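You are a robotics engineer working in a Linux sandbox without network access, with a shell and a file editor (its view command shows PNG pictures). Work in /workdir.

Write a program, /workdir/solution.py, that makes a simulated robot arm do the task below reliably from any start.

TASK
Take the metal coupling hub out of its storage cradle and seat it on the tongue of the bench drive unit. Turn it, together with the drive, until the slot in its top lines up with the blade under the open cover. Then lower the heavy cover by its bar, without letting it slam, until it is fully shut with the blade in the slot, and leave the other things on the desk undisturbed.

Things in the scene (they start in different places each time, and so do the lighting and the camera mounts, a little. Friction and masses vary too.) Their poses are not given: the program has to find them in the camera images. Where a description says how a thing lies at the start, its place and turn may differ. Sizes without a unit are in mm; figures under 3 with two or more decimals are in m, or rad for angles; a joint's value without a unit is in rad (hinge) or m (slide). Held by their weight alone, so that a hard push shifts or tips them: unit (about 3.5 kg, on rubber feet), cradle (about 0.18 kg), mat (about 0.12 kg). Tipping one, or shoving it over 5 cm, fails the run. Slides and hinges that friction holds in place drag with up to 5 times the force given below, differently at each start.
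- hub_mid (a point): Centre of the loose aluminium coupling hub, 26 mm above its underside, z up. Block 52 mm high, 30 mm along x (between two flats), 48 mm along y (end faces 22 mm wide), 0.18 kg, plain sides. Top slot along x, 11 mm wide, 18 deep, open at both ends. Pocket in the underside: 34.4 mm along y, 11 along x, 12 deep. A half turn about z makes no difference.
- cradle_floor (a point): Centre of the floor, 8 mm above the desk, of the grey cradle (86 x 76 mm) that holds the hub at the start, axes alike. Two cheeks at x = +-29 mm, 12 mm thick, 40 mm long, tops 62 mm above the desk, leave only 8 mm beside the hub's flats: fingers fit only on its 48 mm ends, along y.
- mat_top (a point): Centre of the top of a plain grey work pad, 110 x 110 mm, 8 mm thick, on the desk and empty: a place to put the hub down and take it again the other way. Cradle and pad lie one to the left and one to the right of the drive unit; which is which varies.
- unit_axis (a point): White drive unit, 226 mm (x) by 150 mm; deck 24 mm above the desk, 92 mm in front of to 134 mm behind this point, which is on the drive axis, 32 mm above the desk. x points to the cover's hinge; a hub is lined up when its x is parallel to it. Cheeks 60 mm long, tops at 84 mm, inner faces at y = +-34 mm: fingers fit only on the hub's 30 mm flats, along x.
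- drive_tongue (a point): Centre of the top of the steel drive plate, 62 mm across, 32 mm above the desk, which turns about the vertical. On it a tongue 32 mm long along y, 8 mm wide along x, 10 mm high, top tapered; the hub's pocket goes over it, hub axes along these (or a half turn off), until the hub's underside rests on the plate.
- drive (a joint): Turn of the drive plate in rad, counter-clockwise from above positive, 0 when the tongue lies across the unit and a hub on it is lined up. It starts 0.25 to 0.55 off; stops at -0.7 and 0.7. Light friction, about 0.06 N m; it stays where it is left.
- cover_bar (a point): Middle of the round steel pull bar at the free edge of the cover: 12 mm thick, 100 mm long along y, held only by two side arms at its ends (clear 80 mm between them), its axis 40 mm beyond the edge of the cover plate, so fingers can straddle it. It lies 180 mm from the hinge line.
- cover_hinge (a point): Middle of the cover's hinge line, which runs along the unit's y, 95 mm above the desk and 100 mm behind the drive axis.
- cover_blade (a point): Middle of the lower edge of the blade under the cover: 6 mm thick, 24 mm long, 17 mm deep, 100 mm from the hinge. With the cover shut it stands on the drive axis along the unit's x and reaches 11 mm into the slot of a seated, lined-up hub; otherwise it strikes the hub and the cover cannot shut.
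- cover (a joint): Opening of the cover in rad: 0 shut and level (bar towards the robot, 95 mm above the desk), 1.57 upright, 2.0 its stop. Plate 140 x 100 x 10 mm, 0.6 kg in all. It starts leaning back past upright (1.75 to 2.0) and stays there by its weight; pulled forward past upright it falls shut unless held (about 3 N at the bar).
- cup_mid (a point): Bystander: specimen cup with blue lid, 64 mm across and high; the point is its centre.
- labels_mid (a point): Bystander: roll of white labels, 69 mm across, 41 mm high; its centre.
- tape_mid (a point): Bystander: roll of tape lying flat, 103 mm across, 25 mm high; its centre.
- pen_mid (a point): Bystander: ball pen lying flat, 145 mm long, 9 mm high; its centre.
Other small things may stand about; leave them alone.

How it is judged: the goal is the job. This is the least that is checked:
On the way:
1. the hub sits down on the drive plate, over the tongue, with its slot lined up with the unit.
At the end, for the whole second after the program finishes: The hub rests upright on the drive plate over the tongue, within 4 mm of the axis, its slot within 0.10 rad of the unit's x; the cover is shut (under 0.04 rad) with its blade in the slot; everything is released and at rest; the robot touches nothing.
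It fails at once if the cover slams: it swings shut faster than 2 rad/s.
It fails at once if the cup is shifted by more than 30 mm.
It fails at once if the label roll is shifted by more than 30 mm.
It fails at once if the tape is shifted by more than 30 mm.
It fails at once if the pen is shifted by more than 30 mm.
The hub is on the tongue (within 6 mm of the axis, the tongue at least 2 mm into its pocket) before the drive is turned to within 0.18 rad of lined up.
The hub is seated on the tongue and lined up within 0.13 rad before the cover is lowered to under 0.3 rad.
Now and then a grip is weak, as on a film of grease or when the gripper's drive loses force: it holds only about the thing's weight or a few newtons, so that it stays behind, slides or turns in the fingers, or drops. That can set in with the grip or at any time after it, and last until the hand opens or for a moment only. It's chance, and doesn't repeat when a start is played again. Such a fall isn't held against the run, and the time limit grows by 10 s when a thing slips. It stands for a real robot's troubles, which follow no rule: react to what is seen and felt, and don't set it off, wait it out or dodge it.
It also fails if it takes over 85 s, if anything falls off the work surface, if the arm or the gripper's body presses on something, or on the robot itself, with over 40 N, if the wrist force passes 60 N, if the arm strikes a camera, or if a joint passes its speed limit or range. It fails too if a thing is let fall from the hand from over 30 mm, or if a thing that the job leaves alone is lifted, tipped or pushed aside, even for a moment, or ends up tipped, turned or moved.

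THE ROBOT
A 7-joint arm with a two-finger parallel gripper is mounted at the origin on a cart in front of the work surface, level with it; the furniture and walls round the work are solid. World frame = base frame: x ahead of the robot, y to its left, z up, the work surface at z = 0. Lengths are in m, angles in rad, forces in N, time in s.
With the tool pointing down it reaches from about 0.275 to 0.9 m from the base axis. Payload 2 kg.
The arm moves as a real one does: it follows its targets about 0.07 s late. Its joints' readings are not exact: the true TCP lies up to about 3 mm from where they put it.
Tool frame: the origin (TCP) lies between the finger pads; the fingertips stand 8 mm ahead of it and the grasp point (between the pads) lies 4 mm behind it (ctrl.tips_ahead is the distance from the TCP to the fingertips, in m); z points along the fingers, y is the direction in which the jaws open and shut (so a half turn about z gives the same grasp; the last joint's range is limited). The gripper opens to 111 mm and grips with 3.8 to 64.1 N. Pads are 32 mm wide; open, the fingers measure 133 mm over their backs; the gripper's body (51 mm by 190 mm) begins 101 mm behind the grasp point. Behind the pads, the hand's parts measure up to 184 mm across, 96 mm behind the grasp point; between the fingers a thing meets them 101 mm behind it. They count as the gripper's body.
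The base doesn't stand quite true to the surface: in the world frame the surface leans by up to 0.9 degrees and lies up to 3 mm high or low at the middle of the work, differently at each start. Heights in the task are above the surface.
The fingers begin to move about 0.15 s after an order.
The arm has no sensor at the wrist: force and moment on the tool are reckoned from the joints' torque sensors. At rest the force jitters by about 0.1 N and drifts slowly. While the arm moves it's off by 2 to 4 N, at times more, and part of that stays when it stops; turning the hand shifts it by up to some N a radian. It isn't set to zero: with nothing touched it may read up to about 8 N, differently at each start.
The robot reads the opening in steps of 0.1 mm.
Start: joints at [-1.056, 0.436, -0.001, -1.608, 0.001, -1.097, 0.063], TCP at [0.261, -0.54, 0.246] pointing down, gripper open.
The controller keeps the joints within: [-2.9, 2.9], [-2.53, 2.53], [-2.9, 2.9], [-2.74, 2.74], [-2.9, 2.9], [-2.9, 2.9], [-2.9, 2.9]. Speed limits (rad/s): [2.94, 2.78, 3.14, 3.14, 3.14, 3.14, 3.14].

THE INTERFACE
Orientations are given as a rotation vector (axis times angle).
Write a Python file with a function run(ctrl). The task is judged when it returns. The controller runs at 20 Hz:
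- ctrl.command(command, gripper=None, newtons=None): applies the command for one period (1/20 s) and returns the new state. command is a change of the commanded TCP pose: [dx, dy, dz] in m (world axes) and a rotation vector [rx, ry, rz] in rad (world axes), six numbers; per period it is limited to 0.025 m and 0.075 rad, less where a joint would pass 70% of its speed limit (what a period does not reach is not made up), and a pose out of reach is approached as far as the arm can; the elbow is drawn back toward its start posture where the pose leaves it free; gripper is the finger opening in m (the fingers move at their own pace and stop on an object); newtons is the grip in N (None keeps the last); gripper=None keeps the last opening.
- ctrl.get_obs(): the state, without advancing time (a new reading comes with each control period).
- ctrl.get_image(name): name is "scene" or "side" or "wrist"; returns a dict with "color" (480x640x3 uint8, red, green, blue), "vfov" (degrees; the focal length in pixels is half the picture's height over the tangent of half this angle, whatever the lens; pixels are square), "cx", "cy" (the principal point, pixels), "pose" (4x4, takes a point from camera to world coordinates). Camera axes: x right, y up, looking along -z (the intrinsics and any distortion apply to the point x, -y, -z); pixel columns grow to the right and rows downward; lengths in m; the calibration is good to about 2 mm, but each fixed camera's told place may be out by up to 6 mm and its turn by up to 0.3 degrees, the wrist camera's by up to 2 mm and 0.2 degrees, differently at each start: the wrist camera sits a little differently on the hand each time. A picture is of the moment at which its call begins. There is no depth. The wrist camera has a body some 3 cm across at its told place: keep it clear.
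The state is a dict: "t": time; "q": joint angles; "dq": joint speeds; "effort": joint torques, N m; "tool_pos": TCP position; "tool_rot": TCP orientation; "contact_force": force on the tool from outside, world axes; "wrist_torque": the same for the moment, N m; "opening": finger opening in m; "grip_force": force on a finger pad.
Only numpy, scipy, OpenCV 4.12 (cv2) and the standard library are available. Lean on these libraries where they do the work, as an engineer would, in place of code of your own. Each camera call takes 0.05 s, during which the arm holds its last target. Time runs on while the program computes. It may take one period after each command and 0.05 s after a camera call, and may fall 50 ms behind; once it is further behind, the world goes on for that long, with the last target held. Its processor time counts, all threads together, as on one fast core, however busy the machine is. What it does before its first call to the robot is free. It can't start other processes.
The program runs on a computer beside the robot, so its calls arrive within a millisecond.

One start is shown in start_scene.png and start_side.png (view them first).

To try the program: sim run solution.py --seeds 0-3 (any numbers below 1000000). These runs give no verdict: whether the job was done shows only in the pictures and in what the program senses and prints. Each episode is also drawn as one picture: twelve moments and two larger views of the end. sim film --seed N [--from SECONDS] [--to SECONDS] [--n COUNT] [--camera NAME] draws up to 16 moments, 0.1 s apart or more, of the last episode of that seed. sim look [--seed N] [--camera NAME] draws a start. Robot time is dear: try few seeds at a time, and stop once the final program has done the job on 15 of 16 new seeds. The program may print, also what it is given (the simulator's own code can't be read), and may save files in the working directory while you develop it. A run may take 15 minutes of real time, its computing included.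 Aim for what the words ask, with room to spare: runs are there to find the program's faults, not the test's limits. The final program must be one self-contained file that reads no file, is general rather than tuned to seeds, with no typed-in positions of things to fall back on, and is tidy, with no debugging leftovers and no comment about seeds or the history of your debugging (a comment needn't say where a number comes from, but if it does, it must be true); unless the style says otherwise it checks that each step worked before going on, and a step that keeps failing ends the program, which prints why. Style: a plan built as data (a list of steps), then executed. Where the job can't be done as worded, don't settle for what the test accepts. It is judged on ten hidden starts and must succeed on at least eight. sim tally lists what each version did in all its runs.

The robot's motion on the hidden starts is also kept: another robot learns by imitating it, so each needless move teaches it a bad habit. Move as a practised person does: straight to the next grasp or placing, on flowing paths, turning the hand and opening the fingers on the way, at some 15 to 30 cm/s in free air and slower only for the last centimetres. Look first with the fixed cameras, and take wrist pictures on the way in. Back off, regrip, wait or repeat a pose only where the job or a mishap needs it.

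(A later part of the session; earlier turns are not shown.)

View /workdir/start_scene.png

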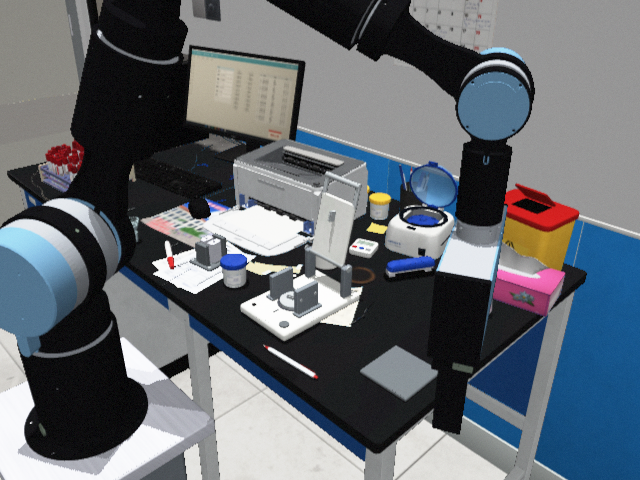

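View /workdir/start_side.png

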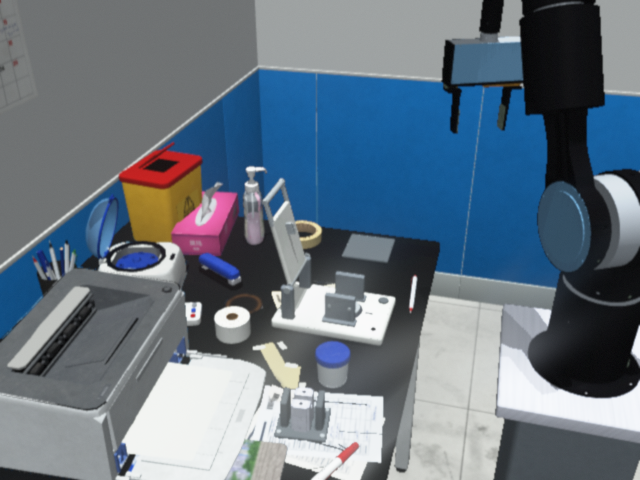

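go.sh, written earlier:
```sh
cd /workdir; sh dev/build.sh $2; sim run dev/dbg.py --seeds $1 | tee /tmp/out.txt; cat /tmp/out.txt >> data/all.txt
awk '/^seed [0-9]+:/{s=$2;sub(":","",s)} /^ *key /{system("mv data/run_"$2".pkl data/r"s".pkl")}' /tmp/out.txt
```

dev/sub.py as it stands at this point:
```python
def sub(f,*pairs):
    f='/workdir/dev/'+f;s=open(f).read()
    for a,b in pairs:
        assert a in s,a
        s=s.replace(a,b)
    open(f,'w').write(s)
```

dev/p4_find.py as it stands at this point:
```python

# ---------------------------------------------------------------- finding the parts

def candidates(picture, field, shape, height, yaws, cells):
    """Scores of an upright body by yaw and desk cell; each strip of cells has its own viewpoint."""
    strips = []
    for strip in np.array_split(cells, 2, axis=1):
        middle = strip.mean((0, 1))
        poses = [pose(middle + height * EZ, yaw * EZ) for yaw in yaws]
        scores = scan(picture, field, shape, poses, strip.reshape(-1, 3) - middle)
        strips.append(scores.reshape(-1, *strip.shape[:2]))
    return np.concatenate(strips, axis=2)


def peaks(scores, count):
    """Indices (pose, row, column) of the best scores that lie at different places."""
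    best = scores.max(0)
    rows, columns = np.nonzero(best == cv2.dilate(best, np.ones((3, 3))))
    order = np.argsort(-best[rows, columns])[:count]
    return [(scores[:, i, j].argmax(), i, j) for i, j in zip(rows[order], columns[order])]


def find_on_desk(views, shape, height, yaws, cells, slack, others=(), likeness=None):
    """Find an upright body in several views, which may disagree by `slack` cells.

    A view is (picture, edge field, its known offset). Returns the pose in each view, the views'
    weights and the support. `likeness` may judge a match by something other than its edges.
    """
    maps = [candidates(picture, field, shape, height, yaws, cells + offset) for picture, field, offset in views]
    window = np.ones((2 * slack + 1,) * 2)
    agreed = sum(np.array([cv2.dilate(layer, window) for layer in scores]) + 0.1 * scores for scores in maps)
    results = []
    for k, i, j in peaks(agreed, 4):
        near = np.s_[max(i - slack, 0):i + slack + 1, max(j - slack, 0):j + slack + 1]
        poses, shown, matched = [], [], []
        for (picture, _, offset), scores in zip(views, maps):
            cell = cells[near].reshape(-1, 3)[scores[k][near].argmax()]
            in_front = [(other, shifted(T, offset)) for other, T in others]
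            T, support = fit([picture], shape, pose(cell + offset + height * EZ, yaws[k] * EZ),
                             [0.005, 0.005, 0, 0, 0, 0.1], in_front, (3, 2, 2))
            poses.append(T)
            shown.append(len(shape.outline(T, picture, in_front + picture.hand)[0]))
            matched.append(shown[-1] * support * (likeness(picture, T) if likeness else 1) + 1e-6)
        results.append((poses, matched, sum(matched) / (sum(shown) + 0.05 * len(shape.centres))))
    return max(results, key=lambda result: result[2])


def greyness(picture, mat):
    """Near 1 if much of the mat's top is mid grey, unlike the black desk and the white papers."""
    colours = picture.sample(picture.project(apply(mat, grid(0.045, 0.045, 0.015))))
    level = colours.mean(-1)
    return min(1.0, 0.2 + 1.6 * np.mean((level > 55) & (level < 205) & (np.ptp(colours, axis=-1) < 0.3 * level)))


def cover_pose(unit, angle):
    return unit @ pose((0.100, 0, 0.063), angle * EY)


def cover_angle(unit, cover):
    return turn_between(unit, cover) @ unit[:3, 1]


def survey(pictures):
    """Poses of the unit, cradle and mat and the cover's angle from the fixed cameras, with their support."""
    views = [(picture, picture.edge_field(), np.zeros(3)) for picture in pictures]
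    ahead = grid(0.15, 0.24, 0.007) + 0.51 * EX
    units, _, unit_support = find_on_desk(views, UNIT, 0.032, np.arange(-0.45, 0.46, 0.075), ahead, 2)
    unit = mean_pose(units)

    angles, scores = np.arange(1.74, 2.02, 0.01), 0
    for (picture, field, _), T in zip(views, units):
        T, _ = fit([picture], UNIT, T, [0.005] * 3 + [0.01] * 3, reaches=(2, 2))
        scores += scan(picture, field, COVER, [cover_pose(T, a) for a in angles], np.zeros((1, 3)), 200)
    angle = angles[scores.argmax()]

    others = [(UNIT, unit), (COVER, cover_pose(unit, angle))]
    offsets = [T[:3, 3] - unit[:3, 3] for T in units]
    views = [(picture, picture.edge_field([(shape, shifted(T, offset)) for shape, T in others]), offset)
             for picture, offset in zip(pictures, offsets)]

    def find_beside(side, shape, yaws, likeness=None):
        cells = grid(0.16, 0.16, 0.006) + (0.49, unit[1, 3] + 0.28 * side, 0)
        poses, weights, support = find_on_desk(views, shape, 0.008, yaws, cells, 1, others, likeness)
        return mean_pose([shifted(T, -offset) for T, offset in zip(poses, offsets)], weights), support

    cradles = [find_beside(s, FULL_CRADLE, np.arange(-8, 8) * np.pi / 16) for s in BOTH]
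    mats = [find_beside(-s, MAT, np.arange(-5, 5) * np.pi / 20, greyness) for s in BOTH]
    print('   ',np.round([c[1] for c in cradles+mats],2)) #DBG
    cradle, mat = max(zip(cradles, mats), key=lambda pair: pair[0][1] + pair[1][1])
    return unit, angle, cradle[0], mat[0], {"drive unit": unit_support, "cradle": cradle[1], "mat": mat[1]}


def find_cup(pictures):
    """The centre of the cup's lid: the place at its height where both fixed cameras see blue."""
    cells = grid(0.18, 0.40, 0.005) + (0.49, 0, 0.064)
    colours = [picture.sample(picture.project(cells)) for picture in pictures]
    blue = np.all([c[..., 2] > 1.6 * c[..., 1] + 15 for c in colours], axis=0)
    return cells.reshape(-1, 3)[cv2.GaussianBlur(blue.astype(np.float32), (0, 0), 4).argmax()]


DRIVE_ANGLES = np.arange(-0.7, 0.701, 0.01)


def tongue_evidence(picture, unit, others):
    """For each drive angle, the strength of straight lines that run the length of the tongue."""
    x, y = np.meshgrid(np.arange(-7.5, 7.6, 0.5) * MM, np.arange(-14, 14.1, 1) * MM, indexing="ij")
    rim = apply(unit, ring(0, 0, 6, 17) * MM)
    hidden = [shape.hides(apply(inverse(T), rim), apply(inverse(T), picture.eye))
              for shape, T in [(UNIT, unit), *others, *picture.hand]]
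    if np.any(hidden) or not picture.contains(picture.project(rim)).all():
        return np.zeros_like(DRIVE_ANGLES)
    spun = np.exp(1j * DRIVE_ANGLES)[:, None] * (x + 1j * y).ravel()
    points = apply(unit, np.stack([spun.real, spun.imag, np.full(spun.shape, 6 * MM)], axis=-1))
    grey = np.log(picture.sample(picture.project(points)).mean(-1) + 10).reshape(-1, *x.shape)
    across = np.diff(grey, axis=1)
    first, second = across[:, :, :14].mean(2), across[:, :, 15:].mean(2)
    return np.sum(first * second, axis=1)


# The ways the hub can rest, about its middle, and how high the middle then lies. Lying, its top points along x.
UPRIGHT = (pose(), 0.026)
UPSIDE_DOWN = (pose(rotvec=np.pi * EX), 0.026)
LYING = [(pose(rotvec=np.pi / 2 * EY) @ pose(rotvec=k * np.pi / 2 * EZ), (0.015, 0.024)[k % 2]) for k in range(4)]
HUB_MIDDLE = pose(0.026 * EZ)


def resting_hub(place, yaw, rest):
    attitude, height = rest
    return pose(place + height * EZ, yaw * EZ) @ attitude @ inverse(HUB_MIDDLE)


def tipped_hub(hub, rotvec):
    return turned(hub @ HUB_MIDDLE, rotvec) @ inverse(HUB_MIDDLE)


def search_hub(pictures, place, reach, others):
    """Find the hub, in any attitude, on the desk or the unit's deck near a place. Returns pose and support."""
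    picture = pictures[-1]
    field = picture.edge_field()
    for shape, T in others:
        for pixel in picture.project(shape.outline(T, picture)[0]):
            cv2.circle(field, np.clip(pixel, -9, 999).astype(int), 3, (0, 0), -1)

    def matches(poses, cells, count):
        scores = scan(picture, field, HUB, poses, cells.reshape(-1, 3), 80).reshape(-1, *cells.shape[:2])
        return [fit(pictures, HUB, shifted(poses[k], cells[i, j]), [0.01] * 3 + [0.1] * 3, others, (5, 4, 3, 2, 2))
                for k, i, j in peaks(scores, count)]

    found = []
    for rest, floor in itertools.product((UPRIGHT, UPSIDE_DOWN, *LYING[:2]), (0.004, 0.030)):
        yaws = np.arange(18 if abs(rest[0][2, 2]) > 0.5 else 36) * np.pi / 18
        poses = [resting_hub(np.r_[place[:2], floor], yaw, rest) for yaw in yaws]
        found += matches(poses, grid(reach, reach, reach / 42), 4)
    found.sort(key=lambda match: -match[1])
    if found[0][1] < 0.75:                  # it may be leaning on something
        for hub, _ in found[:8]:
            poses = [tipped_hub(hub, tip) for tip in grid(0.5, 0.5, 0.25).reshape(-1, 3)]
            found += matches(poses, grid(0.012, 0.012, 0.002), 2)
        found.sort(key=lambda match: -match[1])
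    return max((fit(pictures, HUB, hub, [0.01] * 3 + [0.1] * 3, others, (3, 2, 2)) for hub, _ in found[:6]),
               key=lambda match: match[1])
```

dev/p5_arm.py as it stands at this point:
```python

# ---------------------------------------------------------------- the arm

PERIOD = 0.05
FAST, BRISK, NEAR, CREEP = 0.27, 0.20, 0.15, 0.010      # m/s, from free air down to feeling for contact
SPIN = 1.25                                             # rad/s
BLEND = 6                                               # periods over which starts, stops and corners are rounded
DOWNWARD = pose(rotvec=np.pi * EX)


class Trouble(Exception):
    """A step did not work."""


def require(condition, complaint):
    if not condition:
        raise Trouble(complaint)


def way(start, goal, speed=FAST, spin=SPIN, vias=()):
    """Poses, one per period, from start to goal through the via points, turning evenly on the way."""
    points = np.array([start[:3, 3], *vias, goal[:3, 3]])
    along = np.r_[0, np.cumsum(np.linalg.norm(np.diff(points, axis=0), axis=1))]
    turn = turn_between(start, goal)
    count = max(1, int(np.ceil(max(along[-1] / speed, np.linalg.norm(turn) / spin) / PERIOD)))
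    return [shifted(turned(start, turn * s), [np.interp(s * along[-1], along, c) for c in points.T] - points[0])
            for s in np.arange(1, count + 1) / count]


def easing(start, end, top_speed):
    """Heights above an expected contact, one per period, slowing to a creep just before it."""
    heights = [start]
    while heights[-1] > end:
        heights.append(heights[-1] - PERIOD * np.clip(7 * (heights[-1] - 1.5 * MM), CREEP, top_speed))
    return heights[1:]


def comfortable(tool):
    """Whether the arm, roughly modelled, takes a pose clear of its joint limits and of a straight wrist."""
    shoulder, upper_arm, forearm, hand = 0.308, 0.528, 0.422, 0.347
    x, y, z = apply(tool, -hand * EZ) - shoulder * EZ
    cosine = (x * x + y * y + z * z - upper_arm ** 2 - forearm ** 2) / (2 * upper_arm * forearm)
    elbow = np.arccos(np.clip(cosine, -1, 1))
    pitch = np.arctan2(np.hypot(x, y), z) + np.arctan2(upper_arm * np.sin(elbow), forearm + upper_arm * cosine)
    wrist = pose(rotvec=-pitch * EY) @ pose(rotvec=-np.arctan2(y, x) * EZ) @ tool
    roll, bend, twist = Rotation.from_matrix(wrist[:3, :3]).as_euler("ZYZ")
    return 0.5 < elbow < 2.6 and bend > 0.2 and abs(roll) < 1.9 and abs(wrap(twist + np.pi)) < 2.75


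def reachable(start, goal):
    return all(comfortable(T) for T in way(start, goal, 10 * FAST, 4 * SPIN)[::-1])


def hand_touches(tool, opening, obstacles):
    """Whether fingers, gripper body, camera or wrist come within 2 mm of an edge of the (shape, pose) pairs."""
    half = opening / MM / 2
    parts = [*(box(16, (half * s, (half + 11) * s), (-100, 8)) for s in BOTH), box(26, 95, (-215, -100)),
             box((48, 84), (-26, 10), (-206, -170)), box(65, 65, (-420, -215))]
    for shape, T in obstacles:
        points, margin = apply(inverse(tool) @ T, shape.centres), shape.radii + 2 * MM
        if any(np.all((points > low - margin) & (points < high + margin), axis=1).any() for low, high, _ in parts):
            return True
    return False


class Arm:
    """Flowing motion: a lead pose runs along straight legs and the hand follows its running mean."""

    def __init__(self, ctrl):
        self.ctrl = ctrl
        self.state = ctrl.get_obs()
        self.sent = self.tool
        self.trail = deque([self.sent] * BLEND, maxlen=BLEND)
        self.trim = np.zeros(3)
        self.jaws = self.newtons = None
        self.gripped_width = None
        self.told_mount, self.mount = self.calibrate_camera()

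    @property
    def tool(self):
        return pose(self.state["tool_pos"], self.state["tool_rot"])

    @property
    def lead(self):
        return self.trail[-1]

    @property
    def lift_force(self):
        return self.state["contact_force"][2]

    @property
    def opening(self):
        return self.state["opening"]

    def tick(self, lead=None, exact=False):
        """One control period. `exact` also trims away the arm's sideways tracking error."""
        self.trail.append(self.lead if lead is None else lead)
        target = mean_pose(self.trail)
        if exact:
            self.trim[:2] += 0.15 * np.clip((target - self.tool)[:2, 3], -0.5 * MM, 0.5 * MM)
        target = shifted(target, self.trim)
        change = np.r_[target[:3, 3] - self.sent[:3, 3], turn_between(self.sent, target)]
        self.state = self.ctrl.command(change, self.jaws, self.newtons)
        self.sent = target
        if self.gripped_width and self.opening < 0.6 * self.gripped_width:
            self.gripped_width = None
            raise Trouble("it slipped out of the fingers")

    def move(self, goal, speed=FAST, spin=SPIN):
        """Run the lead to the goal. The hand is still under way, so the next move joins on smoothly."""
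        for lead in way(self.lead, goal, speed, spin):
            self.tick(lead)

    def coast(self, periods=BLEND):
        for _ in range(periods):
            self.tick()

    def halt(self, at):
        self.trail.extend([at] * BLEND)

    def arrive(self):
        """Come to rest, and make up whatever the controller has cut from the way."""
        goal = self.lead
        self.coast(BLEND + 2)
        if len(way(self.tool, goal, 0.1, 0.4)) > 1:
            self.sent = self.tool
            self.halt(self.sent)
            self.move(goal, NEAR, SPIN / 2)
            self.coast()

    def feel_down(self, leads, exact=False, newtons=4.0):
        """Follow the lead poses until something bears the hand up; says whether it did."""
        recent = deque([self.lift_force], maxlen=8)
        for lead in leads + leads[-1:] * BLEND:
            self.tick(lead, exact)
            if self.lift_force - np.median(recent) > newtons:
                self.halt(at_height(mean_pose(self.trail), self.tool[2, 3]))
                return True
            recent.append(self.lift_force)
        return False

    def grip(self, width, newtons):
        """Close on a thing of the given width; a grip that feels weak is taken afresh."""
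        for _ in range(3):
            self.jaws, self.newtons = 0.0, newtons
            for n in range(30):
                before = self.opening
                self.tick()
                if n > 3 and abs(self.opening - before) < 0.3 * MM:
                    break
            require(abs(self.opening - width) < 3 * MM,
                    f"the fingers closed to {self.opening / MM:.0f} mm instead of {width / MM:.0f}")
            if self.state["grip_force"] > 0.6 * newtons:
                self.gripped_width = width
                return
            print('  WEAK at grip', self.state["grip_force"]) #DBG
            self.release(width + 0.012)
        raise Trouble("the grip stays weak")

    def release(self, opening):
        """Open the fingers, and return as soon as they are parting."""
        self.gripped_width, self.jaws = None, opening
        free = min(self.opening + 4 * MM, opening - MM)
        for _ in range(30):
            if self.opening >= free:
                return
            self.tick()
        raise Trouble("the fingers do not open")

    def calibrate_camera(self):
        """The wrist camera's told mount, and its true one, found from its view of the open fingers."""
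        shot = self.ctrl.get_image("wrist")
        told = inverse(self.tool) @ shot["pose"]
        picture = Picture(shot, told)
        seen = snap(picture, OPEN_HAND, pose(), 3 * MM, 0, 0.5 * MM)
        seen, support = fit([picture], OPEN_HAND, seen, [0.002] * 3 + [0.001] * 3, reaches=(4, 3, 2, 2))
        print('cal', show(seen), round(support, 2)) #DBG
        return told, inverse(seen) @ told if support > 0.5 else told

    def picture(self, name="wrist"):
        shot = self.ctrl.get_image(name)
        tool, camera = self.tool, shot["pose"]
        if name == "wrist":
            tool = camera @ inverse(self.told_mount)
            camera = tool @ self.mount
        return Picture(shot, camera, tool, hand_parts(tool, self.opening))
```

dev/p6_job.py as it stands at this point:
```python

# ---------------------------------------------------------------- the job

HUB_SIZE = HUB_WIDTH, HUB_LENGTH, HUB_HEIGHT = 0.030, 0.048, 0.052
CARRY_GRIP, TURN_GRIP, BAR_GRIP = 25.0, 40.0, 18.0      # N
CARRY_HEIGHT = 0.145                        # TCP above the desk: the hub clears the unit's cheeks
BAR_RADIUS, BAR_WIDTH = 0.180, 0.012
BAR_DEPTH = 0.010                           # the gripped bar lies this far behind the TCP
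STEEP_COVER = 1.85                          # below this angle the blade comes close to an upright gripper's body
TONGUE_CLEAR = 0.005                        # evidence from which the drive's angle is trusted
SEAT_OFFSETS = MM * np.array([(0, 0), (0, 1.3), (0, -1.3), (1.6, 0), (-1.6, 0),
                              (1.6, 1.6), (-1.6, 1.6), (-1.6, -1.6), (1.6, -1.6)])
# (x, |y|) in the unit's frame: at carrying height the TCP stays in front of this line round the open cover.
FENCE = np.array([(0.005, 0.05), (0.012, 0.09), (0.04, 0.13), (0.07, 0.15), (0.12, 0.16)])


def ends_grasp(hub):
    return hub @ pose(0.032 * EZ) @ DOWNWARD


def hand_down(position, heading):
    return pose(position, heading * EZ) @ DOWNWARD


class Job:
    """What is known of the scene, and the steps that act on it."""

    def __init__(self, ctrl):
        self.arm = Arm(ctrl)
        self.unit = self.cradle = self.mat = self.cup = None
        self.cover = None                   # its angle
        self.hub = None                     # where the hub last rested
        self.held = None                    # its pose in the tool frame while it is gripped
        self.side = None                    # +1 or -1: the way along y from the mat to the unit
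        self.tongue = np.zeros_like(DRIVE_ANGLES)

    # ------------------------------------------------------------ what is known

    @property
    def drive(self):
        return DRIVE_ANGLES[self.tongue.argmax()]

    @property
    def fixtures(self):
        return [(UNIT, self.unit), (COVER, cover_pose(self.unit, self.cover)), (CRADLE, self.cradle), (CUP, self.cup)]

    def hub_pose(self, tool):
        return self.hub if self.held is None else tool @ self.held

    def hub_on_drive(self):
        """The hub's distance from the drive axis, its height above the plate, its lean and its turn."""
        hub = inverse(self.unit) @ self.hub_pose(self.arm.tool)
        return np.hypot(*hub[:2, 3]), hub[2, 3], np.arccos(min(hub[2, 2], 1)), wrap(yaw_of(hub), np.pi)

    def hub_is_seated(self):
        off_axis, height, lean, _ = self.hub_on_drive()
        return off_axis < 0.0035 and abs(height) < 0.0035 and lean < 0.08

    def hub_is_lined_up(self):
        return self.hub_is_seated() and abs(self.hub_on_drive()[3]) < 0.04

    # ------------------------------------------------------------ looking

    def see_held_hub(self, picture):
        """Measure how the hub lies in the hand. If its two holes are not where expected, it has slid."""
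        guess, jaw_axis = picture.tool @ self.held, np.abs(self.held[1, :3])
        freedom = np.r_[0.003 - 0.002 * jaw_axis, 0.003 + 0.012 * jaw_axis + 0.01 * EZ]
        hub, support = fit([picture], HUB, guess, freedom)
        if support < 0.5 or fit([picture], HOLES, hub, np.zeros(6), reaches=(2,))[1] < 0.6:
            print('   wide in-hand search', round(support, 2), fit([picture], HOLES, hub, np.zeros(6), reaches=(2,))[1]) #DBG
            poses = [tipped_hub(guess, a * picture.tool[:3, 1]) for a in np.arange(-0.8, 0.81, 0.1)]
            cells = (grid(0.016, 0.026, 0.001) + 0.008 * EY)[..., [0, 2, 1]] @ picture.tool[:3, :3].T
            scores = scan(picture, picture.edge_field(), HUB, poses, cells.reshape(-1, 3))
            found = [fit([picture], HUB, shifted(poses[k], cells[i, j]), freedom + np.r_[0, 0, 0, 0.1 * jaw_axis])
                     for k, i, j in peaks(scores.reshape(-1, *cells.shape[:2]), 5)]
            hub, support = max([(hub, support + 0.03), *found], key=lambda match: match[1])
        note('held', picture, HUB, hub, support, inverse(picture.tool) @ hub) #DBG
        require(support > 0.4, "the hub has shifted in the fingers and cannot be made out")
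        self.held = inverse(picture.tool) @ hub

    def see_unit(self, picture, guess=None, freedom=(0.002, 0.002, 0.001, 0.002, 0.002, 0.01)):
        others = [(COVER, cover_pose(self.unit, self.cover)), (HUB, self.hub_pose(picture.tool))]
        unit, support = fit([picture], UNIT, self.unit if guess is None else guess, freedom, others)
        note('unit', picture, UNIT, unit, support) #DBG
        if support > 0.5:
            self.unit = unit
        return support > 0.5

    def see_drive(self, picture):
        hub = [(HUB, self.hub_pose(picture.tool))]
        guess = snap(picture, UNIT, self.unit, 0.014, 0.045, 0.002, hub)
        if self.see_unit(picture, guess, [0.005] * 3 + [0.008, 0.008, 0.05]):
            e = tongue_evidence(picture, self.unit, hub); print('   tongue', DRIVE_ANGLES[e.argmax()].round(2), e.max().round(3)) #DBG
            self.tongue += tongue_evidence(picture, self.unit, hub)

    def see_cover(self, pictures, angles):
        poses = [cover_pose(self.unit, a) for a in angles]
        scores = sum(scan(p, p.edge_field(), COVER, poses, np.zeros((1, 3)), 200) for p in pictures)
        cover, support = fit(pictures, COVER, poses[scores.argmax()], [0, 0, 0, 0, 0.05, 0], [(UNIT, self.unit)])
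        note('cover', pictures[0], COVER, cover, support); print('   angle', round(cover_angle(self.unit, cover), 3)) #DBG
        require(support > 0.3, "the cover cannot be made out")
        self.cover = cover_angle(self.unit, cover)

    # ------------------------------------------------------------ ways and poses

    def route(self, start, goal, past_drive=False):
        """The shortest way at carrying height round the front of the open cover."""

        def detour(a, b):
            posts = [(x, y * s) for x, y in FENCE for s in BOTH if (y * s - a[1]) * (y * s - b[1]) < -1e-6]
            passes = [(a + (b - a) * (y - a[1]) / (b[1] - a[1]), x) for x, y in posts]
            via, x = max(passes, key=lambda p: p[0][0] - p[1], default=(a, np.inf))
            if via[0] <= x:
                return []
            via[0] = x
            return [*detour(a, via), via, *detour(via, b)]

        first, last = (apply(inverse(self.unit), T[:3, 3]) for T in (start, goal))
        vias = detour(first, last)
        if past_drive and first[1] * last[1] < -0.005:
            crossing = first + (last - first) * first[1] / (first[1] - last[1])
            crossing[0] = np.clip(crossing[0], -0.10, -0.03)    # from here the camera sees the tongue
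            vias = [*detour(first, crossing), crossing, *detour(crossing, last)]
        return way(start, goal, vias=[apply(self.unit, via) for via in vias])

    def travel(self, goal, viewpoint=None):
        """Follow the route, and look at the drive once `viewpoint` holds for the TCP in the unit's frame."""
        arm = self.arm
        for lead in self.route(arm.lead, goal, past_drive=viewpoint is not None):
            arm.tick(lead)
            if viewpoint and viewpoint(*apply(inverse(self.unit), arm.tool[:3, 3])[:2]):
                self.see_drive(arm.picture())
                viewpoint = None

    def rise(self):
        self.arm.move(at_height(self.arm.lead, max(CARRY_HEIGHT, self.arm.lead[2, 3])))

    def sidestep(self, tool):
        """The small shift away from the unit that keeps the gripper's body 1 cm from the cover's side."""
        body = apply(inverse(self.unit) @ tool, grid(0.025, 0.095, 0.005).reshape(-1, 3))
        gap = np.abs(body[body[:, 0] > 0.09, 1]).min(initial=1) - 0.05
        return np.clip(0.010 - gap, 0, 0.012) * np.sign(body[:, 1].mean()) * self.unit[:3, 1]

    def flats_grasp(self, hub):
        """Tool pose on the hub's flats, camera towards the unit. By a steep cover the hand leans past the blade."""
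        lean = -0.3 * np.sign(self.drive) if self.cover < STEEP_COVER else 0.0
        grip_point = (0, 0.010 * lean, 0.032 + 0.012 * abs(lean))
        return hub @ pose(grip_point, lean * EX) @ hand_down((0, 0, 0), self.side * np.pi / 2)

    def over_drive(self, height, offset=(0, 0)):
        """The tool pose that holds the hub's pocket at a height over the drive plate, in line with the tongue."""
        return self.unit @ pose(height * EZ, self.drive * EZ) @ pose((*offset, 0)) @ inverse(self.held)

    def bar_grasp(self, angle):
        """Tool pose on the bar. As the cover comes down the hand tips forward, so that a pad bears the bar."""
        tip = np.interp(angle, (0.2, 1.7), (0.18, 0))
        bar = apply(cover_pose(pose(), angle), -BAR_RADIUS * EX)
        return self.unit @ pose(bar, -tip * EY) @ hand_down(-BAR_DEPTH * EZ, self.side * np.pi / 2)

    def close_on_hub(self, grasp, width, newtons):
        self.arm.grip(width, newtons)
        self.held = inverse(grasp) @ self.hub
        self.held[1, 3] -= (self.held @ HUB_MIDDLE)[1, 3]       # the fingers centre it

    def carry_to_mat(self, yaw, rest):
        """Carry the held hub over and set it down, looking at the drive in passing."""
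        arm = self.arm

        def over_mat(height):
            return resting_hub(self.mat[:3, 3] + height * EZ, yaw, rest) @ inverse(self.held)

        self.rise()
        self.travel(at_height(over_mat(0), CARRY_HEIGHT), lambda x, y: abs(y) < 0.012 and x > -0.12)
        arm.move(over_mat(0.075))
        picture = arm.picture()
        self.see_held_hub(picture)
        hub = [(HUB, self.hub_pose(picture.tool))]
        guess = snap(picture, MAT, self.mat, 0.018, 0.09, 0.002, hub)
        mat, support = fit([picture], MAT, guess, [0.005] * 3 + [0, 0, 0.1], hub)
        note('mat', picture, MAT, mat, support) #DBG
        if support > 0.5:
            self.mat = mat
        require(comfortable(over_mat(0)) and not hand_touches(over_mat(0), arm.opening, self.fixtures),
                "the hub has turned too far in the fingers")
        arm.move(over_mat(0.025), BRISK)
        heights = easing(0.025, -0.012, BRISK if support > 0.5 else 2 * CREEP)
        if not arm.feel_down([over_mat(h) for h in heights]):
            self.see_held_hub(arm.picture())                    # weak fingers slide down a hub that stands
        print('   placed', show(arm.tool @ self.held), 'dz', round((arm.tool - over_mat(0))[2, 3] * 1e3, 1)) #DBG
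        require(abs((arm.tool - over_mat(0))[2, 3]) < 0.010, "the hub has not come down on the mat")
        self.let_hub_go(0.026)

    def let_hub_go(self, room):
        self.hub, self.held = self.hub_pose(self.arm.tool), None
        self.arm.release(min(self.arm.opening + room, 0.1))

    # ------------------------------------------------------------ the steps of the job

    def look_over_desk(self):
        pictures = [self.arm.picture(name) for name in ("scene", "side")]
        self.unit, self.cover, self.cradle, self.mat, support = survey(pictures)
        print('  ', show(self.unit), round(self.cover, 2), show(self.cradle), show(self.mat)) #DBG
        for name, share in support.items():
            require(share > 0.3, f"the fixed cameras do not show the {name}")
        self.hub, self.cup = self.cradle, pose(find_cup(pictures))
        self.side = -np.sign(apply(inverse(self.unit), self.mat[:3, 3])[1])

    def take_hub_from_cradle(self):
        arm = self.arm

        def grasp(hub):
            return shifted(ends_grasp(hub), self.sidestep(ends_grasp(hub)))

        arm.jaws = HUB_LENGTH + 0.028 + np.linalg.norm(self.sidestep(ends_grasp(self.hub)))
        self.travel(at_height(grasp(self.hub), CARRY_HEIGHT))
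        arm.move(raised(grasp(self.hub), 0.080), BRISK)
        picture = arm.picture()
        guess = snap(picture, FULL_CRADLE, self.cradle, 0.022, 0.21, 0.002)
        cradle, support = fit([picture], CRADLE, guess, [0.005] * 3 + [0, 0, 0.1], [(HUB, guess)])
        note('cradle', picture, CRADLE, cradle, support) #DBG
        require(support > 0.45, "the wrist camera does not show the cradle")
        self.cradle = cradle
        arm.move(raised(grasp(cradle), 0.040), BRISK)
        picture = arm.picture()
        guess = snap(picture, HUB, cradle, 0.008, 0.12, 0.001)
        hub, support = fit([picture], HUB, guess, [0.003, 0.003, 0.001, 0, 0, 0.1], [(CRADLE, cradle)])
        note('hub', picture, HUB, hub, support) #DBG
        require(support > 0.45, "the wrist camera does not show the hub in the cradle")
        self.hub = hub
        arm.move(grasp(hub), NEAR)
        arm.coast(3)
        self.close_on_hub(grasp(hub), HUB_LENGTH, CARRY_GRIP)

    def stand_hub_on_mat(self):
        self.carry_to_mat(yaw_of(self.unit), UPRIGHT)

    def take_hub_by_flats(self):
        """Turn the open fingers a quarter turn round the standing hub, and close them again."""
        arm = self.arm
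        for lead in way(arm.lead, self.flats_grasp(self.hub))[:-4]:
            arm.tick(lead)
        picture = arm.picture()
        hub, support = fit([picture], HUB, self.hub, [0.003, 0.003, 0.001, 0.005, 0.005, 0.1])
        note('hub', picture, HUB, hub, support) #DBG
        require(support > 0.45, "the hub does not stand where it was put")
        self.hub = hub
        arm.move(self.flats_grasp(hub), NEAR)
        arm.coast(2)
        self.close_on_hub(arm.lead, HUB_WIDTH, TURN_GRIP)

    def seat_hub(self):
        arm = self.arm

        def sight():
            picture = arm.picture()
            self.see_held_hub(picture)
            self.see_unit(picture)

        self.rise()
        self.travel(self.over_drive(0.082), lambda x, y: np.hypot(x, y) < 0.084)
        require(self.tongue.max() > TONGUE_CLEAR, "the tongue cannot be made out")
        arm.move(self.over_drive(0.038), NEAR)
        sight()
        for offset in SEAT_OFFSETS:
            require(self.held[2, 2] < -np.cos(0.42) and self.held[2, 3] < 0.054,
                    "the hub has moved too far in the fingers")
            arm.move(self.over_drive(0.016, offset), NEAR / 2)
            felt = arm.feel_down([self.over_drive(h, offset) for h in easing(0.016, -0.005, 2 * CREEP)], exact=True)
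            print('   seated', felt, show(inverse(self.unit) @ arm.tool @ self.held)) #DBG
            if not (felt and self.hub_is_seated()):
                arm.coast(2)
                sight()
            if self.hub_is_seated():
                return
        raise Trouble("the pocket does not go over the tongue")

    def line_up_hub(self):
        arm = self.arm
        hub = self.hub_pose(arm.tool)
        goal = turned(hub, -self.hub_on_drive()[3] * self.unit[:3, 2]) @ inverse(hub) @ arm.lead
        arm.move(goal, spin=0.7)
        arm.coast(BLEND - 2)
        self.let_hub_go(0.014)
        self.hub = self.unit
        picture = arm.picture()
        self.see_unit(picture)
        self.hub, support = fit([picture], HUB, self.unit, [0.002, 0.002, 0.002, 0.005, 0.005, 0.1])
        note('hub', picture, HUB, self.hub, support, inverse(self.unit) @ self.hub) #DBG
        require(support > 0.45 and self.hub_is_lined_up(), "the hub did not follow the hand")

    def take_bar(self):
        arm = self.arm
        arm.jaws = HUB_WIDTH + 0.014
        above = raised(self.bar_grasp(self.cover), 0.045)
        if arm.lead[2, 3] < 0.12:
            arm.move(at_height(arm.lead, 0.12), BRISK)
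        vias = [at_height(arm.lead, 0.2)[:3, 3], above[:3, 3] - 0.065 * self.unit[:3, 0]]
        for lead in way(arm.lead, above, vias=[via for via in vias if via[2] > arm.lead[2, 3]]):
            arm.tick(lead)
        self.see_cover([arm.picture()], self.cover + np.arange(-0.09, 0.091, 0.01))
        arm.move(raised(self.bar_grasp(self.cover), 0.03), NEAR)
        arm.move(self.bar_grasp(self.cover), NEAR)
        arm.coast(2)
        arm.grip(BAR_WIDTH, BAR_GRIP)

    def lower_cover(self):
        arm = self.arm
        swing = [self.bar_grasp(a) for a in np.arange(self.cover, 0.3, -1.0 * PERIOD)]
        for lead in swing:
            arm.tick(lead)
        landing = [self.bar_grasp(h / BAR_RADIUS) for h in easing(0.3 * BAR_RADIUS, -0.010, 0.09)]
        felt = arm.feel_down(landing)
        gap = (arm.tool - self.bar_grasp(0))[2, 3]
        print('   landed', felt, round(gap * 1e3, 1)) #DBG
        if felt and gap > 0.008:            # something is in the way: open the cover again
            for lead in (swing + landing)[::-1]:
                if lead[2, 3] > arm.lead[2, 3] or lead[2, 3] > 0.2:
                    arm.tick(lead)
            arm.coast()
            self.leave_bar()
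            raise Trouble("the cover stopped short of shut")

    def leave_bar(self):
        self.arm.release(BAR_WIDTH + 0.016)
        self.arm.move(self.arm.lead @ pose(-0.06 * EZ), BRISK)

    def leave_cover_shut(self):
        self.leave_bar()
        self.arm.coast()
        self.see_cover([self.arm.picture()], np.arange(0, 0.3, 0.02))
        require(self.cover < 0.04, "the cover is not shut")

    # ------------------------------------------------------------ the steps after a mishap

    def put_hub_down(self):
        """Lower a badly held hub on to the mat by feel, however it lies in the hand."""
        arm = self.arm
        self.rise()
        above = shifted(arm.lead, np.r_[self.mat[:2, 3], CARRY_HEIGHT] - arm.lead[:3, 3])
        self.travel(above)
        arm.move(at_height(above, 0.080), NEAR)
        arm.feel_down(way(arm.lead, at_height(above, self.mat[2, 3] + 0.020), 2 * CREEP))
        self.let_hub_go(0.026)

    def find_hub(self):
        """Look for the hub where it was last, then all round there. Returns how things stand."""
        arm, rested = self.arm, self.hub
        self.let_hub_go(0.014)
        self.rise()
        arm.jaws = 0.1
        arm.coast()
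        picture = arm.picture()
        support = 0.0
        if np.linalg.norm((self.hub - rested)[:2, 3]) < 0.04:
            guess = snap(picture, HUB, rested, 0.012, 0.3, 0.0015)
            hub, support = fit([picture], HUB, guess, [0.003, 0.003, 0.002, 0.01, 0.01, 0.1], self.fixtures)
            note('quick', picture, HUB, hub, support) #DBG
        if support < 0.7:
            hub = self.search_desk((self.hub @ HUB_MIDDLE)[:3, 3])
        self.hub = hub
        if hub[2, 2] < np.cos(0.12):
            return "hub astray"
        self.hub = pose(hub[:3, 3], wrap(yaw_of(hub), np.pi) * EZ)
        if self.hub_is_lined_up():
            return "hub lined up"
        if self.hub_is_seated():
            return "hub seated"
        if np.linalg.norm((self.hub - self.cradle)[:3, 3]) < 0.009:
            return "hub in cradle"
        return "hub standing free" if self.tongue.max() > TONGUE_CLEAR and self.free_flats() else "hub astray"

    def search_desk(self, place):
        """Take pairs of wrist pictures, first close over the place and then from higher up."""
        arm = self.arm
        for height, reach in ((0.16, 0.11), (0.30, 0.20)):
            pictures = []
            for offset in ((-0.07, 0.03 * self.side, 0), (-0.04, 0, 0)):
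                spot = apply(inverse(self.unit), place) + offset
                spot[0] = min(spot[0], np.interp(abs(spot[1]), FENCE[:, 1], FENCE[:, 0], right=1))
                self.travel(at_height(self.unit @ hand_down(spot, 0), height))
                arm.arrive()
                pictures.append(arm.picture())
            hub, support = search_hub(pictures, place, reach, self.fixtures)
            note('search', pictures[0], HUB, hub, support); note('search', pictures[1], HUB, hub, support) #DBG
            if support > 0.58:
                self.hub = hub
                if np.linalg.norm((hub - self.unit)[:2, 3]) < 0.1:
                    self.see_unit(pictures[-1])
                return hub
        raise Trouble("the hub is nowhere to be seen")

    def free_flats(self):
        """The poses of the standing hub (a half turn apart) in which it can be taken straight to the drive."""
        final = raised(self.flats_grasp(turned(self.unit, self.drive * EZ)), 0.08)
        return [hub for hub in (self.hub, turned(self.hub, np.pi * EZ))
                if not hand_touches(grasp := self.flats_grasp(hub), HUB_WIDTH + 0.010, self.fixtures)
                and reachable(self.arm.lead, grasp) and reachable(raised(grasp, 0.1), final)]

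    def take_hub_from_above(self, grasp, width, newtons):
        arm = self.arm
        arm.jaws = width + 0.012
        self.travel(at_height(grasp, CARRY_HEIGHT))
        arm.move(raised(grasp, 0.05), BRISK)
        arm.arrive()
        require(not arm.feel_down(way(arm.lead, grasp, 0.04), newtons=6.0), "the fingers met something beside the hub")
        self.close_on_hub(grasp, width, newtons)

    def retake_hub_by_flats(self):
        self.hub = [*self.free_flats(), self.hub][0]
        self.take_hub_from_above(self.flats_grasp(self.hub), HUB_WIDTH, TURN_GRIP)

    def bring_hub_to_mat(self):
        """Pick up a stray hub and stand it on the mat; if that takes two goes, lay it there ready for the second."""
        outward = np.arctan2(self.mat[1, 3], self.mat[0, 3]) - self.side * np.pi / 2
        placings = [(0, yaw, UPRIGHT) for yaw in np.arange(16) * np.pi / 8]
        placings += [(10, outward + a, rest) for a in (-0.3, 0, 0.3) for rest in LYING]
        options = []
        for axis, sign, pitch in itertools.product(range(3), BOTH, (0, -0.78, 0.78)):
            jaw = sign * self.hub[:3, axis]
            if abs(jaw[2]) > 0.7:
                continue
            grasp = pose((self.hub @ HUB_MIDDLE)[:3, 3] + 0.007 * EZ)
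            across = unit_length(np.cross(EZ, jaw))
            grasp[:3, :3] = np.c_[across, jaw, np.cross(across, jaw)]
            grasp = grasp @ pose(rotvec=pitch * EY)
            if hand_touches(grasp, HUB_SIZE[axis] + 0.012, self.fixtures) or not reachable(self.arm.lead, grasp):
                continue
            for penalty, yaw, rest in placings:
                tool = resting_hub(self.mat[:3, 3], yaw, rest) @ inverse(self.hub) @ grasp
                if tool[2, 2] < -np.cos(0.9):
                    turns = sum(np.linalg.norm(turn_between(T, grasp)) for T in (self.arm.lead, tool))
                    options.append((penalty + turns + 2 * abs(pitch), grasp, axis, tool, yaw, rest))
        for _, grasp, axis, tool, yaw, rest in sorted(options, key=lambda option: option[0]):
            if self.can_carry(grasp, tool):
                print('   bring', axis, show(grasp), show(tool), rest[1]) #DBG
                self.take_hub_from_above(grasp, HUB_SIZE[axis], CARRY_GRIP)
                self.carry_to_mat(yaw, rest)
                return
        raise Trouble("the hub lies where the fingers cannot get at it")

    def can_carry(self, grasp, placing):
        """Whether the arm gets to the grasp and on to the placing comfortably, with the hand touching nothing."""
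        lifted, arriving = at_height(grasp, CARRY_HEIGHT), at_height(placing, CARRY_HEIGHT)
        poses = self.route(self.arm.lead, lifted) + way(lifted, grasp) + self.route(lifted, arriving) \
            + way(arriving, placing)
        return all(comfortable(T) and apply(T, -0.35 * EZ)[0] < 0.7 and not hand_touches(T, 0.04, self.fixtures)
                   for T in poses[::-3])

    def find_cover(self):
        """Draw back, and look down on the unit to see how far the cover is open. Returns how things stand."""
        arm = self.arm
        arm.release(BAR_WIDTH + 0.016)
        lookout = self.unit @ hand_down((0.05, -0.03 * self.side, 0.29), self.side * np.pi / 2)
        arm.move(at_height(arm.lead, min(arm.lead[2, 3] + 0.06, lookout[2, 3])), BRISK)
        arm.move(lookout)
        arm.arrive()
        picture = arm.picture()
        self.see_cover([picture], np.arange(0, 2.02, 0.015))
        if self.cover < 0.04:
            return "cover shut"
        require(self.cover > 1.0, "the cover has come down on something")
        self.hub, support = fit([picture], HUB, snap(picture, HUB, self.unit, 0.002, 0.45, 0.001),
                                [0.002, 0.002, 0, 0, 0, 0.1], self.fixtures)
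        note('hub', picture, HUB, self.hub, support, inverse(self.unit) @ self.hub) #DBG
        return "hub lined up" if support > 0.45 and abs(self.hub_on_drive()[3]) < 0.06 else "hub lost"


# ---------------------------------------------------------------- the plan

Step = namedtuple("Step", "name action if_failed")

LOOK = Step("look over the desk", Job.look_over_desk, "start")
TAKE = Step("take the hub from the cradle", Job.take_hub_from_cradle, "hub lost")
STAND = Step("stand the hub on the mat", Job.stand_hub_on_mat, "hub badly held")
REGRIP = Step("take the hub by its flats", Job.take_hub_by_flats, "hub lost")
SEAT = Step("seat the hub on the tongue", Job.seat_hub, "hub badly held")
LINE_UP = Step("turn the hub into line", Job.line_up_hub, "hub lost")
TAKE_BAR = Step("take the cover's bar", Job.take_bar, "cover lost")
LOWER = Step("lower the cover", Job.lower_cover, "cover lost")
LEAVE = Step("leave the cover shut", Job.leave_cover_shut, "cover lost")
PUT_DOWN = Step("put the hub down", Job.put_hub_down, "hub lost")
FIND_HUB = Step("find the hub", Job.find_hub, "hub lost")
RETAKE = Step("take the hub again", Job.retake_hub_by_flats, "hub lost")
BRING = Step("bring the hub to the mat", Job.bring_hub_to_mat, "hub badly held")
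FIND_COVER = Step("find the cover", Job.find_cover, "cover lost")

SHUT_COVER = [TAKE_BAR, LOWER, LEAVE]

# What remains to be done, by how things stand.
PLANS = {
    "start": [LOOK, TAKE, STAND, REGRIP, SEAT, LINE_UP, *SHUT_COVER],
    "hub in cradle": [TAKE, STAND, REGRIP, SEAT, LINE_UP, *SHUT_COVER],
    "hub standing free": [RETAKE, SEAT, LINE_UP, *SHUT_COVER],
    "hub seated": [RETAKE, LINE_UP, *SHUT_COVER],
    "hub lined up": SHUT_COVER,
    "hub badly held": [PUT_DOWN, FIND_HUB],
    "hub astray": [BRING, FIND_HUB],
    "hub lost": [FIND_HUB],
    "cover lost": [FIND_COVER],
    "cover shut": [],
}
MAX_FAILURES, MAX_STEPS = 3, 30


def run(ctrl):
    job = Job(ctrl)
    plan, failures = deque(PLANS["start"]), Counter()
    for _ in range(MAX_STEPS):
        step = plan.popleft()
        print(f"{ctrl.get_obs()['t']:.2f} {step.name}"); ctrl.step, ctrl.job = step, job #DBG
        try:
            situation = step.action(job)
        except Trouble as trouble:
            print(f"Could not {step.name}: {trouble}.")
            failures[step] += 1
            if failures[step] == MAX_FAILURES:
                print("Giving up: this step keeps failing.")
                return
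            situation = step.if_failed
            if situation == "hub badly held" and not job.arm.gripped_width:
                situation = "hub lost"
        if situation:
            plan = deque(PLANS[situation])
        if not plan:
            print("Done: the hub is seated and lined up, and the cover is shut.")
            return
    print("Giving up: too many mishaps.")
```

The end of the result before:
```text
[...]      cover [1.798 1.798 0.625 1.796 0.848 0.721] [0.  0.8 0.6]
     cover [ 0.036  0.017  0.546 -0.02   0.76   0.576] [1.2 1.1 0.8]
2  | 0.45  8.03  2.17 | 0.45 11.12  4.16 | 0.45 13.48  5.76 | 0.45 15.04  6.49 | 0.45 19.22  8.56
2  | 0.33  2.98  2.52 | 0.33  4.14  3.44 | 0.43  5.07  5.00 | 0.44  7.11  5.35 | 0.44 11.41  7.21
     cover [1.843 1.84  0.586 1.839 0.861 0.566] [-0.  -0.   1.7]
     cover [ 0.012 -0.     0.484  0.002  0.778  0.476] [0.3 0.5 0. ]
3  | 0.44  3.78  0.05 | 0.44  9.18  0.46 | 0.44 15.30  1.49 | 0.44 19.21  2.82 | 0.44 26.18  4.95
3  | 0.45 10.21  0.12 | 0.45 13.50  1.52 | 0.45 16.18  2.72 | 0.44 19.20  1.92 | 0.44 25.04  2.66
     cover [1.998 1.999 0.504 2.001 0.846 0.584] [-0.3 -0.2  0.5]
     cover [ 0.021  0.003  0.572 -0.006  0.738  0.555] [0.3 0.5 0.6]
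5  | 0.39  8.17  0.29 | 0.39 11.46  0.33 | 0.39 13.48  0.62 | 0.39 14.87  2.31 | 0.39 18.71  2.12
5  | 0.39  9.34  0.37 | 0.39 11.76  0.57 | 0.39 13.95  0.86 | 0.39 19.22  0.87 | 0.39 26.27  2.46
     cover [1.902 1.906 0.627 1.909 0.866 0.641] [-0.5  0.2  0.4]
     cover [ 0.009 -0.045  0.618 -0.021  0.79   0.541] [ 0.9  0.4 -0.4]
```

```bash
cd /workdir; python3 - <<'E'
import sys;sys.path.insert(0,'/workdir/dev')
from sub import sub
sub('p4_find.py',
('''the strength of straight lines that run the length of the tongue."""''','''how many lines run the tongue's way: its edges and the plate's brushing."""'''),
("np.arange(-7.5, 7.6, 0.5) * MM, np.arange(-14, 14.1, 1) * MM","np.arange(-14, 14.1, 0.5) * MM, np.arange(-13.5, 14, 1) * MM"),
("""    across = np.diff(grey, axis=1)
    first, second = across[:, :, :14].mean(2), across[:, :, 15:].mean(2)""","""    across = np.tanh(np.diff(grey, axis=1) / 0.006)     # a shadow's edge counts no more than a faint line
    first, second = (half.mean(2) for half in np.split(across, 2, axis=2))"""),
("""    angles, scores = np.arange(1.74, 2.02, 0.01), 0
    for (picture, field, _), T in zip(views, units):
        T, _ = fit([picture], UNIT, T, [0.005] * 3 + [0.01] * 3, reaches=(2, 2))
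        scores += scan(picture, field, COVER, [cover_pose(T, a) for a in angles], np.zeros((1, 3)), 200)
    angle = angles[scores.argmax()]
""","""    angle, _ = find_cover_angle(pictures, units, np.arange(1.74, 2.02, 0.01))
"""),
("def survey(",'''def find_cover_angle(pictures, units, angles):
    """The likeliest of the angles and its score, given where each picture shows the unit."""
    scores = np.mean([scan(picture, picture.edge_field(), COVER, [cover_pose(T, a) for a in angles],
                           np.zeros((1, 3)), 200) for picture, T in zip(pictures, units)], axis=0)
    return angles[scores.argmax()], scores.max()


def survey('''))
sub('p5_arm.py',("""            raise Trouble("it slipped out of the fingers")
""","""            raise Trouble("it slipped out of the fingers")
        if self.gripped_width and not self.grips_firmly:
            if self.newtons < FULL_GRIP: print('  WEAK', round(self.state['t'], 2), self.state['grip_force']) #DBG
            self.newtons = FULL_GRIP
"""),
("""self.state["grip_force"] > 0.6 * newtons:""","self.grips_firmly:"),
("    def tick(","""    @property
    def grips_firmly(self):
        return self.state["grip_force"] > 0.75 * self.newtons

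    def tick("""),
("DOWNWARD =","FULL_GRIP = 64.0                                        # N: the answer to a grip that is felt to weaken\nDOWNWARD ="))
s=open('dev/p6_job.py').read()
def rep(a,b,new):
    global s
    i=s.index(a);j=s.index(b,i);s=s[:i]+new+s[j:]
rep("    def see_cover(","    # ------------------------------------------------------------ ways",'''    def see_bar(self, picture):
        angle, _ = find_cover_angle([picture], [self.unit], self.cover + np.arange(-0.09, 0.091, 0.01))
        cover, support = fit([picture], COVER, cover_pose(self.unit, angle), [0.002, 0.002, 0, 0, 0.05, 0],
                             [(UNIT, self.unit)])
        note('cover', picture, COVER, cover, support); print('   angle', round(cover_angle(self.unit, cover), 3)) #DBG
        require(support > 0.3, "the wrist camera does not show the cover")
        self.cover = cover_angle(self.unit, cover)

    def see_cover_from_afar(self, angles):
        pictures, units = [self.arm.picture(name) for name in FIXED_CAMERAS], []
        cover = [(COVER, cover_pose(self.unit, self.cover))]
        for picture in pictures:
            guess = snap(picture, UNIT, self.unit, 0.024, 0.015, 0.002)
            units.append(fit([picture], UNIT, guess, [0.005] * 3 + [0.005] * 3, cover, (3, 2, 2))[0])
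        angle, score = find_cover_angle(pictures, units, angles)
        print('   afar', round(angle, 3), round(score, 2)); [NOTES.append(('afar', p, COVER, cover_pose(T, angle), score)) for p, T in zip(pictures, units)] #DBG
        require(score > 0.2, "the fixed cameras do not show the cover")
        self.cover = angle

''')
rep("    def line_up_hub","    def take_bar",'''    def line_up_hub(self):
        arm = self.arm
        hub, off = self.hub_pose(arm.tool), self.hub_on_drive()[3]
        turn = -(off + SPRING_BACK * np.sign(off)) * self.unit[:3, 2]
        arm.move(turned(hub, turn) @ inverse(hub) @ arm.lead, spin=0.7)
        arm.coast(4)
        self.let_hub_go(0.014)
        picture = arm.picture()
        self.see_unit(picture)
        hub, support = fit([picture], HUB, self.unit, [0.002, 0.002, 0.002, 0.005, 0.005, 0.1])
        note('hub', picture, HUB, hub, support, inverse(self.unit) @ hub) #DBG
        require(support > 0.45 and holes_match(picture, hub), "the hub is not where the hand turned it")
        self.hub = hub
        require(self.hub_is_lined_up(), "the hub did not follow the hand")

''')
rep("    def lower_cover","    # ------------------------------------------------------------ the steps after",'''    def lower_cover(self):
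        arm = self.arm
        for angle in np.arange(self.cover, 0.3, -COVER_SPEED * PERIOD):
            arm.tick(self.bar_grasp(angle))
        felt = arm.feel_down([self.bar_grasp(h / BAR_RADIUS) for h in easing(0.3 * BAR_RADIUS, -0.012, 0.09)])
        self.cover = (arm.tool - self.bar_grasp(0))[2, 3] / BAR_RADIUS
        print('   landed', felt, round(self.cover * 180, 1)) #DBG
        return "cover blocked" if felt and self.cover > 0.05 else None

    def leave_bar(self):
        self.arm.release(BAR_WIDTH + 0.016)
        self.arm.move(self.arm.lead @ pose(-0.06 * EZ), BRISK)

    def leave_cover_shut(self):
        self.leave_bar()
        self.arm.coast(BLEND - 1)
        self.see_cover_from_afar(np.arange(-0.03, 0.2, 0.01))
        require(self.cover < SHUT, "the cover is not shut")

''')
rep("    def find_cover(","\n# ---------------------------------------------------------------- the plan",'''    def find_cover(self):
        """Draw back, and see how far the cover is open. Returns how things stand."""
        self.leave_bar()
        self.arm.arrive()
        self.see_cover_from_afar(np.arange(-0.03, 2.02, 0.015))
        if self.cover < SHUT:
            return "cover shut"
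        require(self.cover > 1.0, "the cover has come down on something")
        return "hub lined up"

    def reopen_cover(self):
        arm = self.arm
        for angle in np.arange(self.cover, 1.93, COVER_SPEED * PERIOD):
            arm.tick(self.bar_grasp(angle))
            self.cover = angle
        arm.coast()
        self.leave_bar()
        arm.move(shifted(arm.lead, -0.16 * self.unit[:3, 0]))

''')
open('dev/p6_job.py','w').write(s)
sub('p6_job.py',("TONGUE_CLEAR = 0.005 ","TONGUE_CLEAR = 5.0   "),
("STEEP_COVER =","COVER_SPEED = 1.0                           # rad/s\nSHUT = 0.045                                # a cover that reads less than this is shut; on the hub it reads 0.11\nSPRING_BACK = 0.03                          # rad by which the turned hub springs back when it is let go\nFIXED_CAMERAS = \"scene\", \"side\"\nSTEEP_COVER ="),
('in ("scene", "side")]','in FIXED_CAMERAS]'),
("self.see_cover([arm.picture()], self.cover + np.arange(-0.09, 0.091, 0.01))","self.see_bar(arm.picture())"),
("or fit([picture], HOLES, hub, np.zeros(6), reaches=(2,))[1] < 0.6:","or not holes_match(picture, hub):"),
("class Job:",'''def holes_match(picture, hub):
    """Whether the two holes in the hub's top, which show in any light, are where the pose puts them."""
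    return fit([picture], HOLES, hub, np.zeros(6), reaches=(2,))[1] > 0.5


class Job:'''),
("\nSHUT_COVER =","REOPEN = Step(\"open the cover again\", Job.reopen_cover, \"cover lost\")\n\nSHUT_COVER ="),
('    "cover shut": [],','    "cover blocked": [REOPEN, FIND_HUB],\n    "cover shut": [],'))
E
cat > dev/brief.sh <<'E'
grep -E "^seed .*ran|^seed [0-9]+:|peaks|WEAK|Could|Giving|Done|placed|seated|tongue|landed|afar|wide|Error|line [0-9]|bring|search|quick|FAULT|hub \[ ?-?[0-9]\.| find | again| put " | sed "s/tilt \[[-0-9. ]*\]//g; s/(forces.*limit)//" | tr -s ' ' | tr '\n' '|' | sed 's/|seed/\nseed/g'; echo
E
sh dev/go.sh 6-13 | sh dev/brief.sh
```

```text
seed 6: ran (21.23 s, 0.58 s of it while the program computed)| peaks : {'wrist_N': 21.26, 'joint_speed': 0.32}| tongue 0.31 25.441| placed [ 457. -274.9 10.6] yaw -0.050 dz 1.7| 9.83 seat the hub on the tongue| tongue 0.31 21.153| seated True [0.1 0.1 0.4] yaw 0.310| hub [-0.3 -0.1 0.5] yaw 0.016 sup 0.72| landed True 2.0| afar -0.01 0.47| Done: the hub is seated and lined up, and the cover is shut.
seed 7: ran (21.09 s, 0.49 s of it while the program computed)| peaks : {'wrist_N': 22.86, 'joint_speed': 0.37}| tongue 0.49 24.737| placed [455. 251.2 11.8] yaw -0.123 dz 0.2| 9.24 seat the hub on the tongue| tongue 0.49 21.772| seated True [ 0. -0.1 0.7] yaw 0.490| hub [-0. -0.1 0.9] yaw 0.001 sup 0.72| landed True -4.8| afar -0.01 0.47| Done: the hub is seated and lined up, and the cover is shut.
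seed 8: ran (22.37 s, 0.52 s of it while the program computed)| peaks : {'wrist_N': 21.98, 'joint_speed': 0.32}| tongue 0.43 25.998| placed [ 438. -297.6 8.2] yaw 0.113 dz 0.1| 10.77 seat the hub on the tongue| tongue 0.43 22.059| seated True [ 0.2 -0. 0.7] yaw 0.430| hub [-0.2 -0. 0.9] yaw 0.008 sup 0.75| landed True 1.0| afar -0.01 0.45| Done: the hub is seated and lined up, and the cover is shut.
seed 9: ran (22.81 s, 0.61 s of it while the program computed)| peaks : {'wrist_N': 20.47, 'joint_speed': 0.31}| tongue 0.46 25.544| placed [ 465.4 -287.6 9.1] yaw 0.108 dz 2.0| 11.11 seat the hub on the tongue| tongue 0.46 26.889| seated True [0.2 0. 0.9] yaw 0.460| hub [-0.1 0.1 0.9] yaw 0.003 sup 0.74| landed True 1.9| afar 0.0 0.55| Done: the hub is seated and lined up, and the cover is shut.
seed 10: ran (20.93 s, 0.48 s of it while the program computed)| peaks : {'wrist_N': 22.94, 'joint_speed': 0.3}| tongue 0.47 29.488| placed [461.3 186.4 10.8] yaw -0.141 dz 0.2| 9.08 seat the hub on the tongue| tongue 0.47 26.452| seated True [ 0. -0.1 0.8] yaw 0.470| hub [ 0. -0.2 1.1] yaw 0.000 sup 0.72| landed True 0.2| afar -0.01 0.45| Done: the hub is seated and lined up, and the cover is shut.
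seed 11: ran (22.47 s, 0.47 s of it while the program computed)| peaks : {'wrist_N': 22.37, 'joint_speed': 0.32}| tongue 0.4 13.091| placed [ 435.2 -268.8 5.9] yaw -0.184 dz -4.6| 11.12 seat the hub on the tongue| tongue 0.4 12.365| seated True [0.1 0.1 1.4] yaw 0.400| hub [-0.1 0.3 1. ] yaw 0.002 sup 0.84| landed True 2.3| afar 0.0 0.46| Done: the hub is seated and lined up, and the cover is shut.
seed 12: ran (21.23 s, 0.53 s of it while the program computed)| peaks : {'wrist_N': 21.75, 'joint_speed': 0.38}| tongue 0.53 20.831| placed [462.3 248.9 6.6] yaw -0.122 dz 0.5| 9.53 seat the hub on the tongue| tongue 0.53 19.561| seated True [ 0.1 -0.1 0.6] yaw 0.530| hub [-0.1 -0.1 0.6] yaw -0.002 sup 0.76| landed True -1.6| afar -0.01 0.49| Done: the hub is seated and lined up, and the cover is shut.
seed 13: ran (20.49 s, 0.44 s of it while the program computed)| peaks : {'wrist_N': 26.73, 'joint_speed': 0.29}| tongue 0.29 26.919| placed [420.2 162.2 10. ] yaw -0.091 dz 1.3| 8.54 seat the hub on the tongue| tongue 0.29 26.018| seated True [-0. -0.1 1.1] yaw 0.290| hub [-0.7 0.1 0.8] yaw 0.002 sup 0.73| landed True -5.2| afar -0.01 0.46| Done: the hub is seated and lined up, and the cover is shut.|
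```

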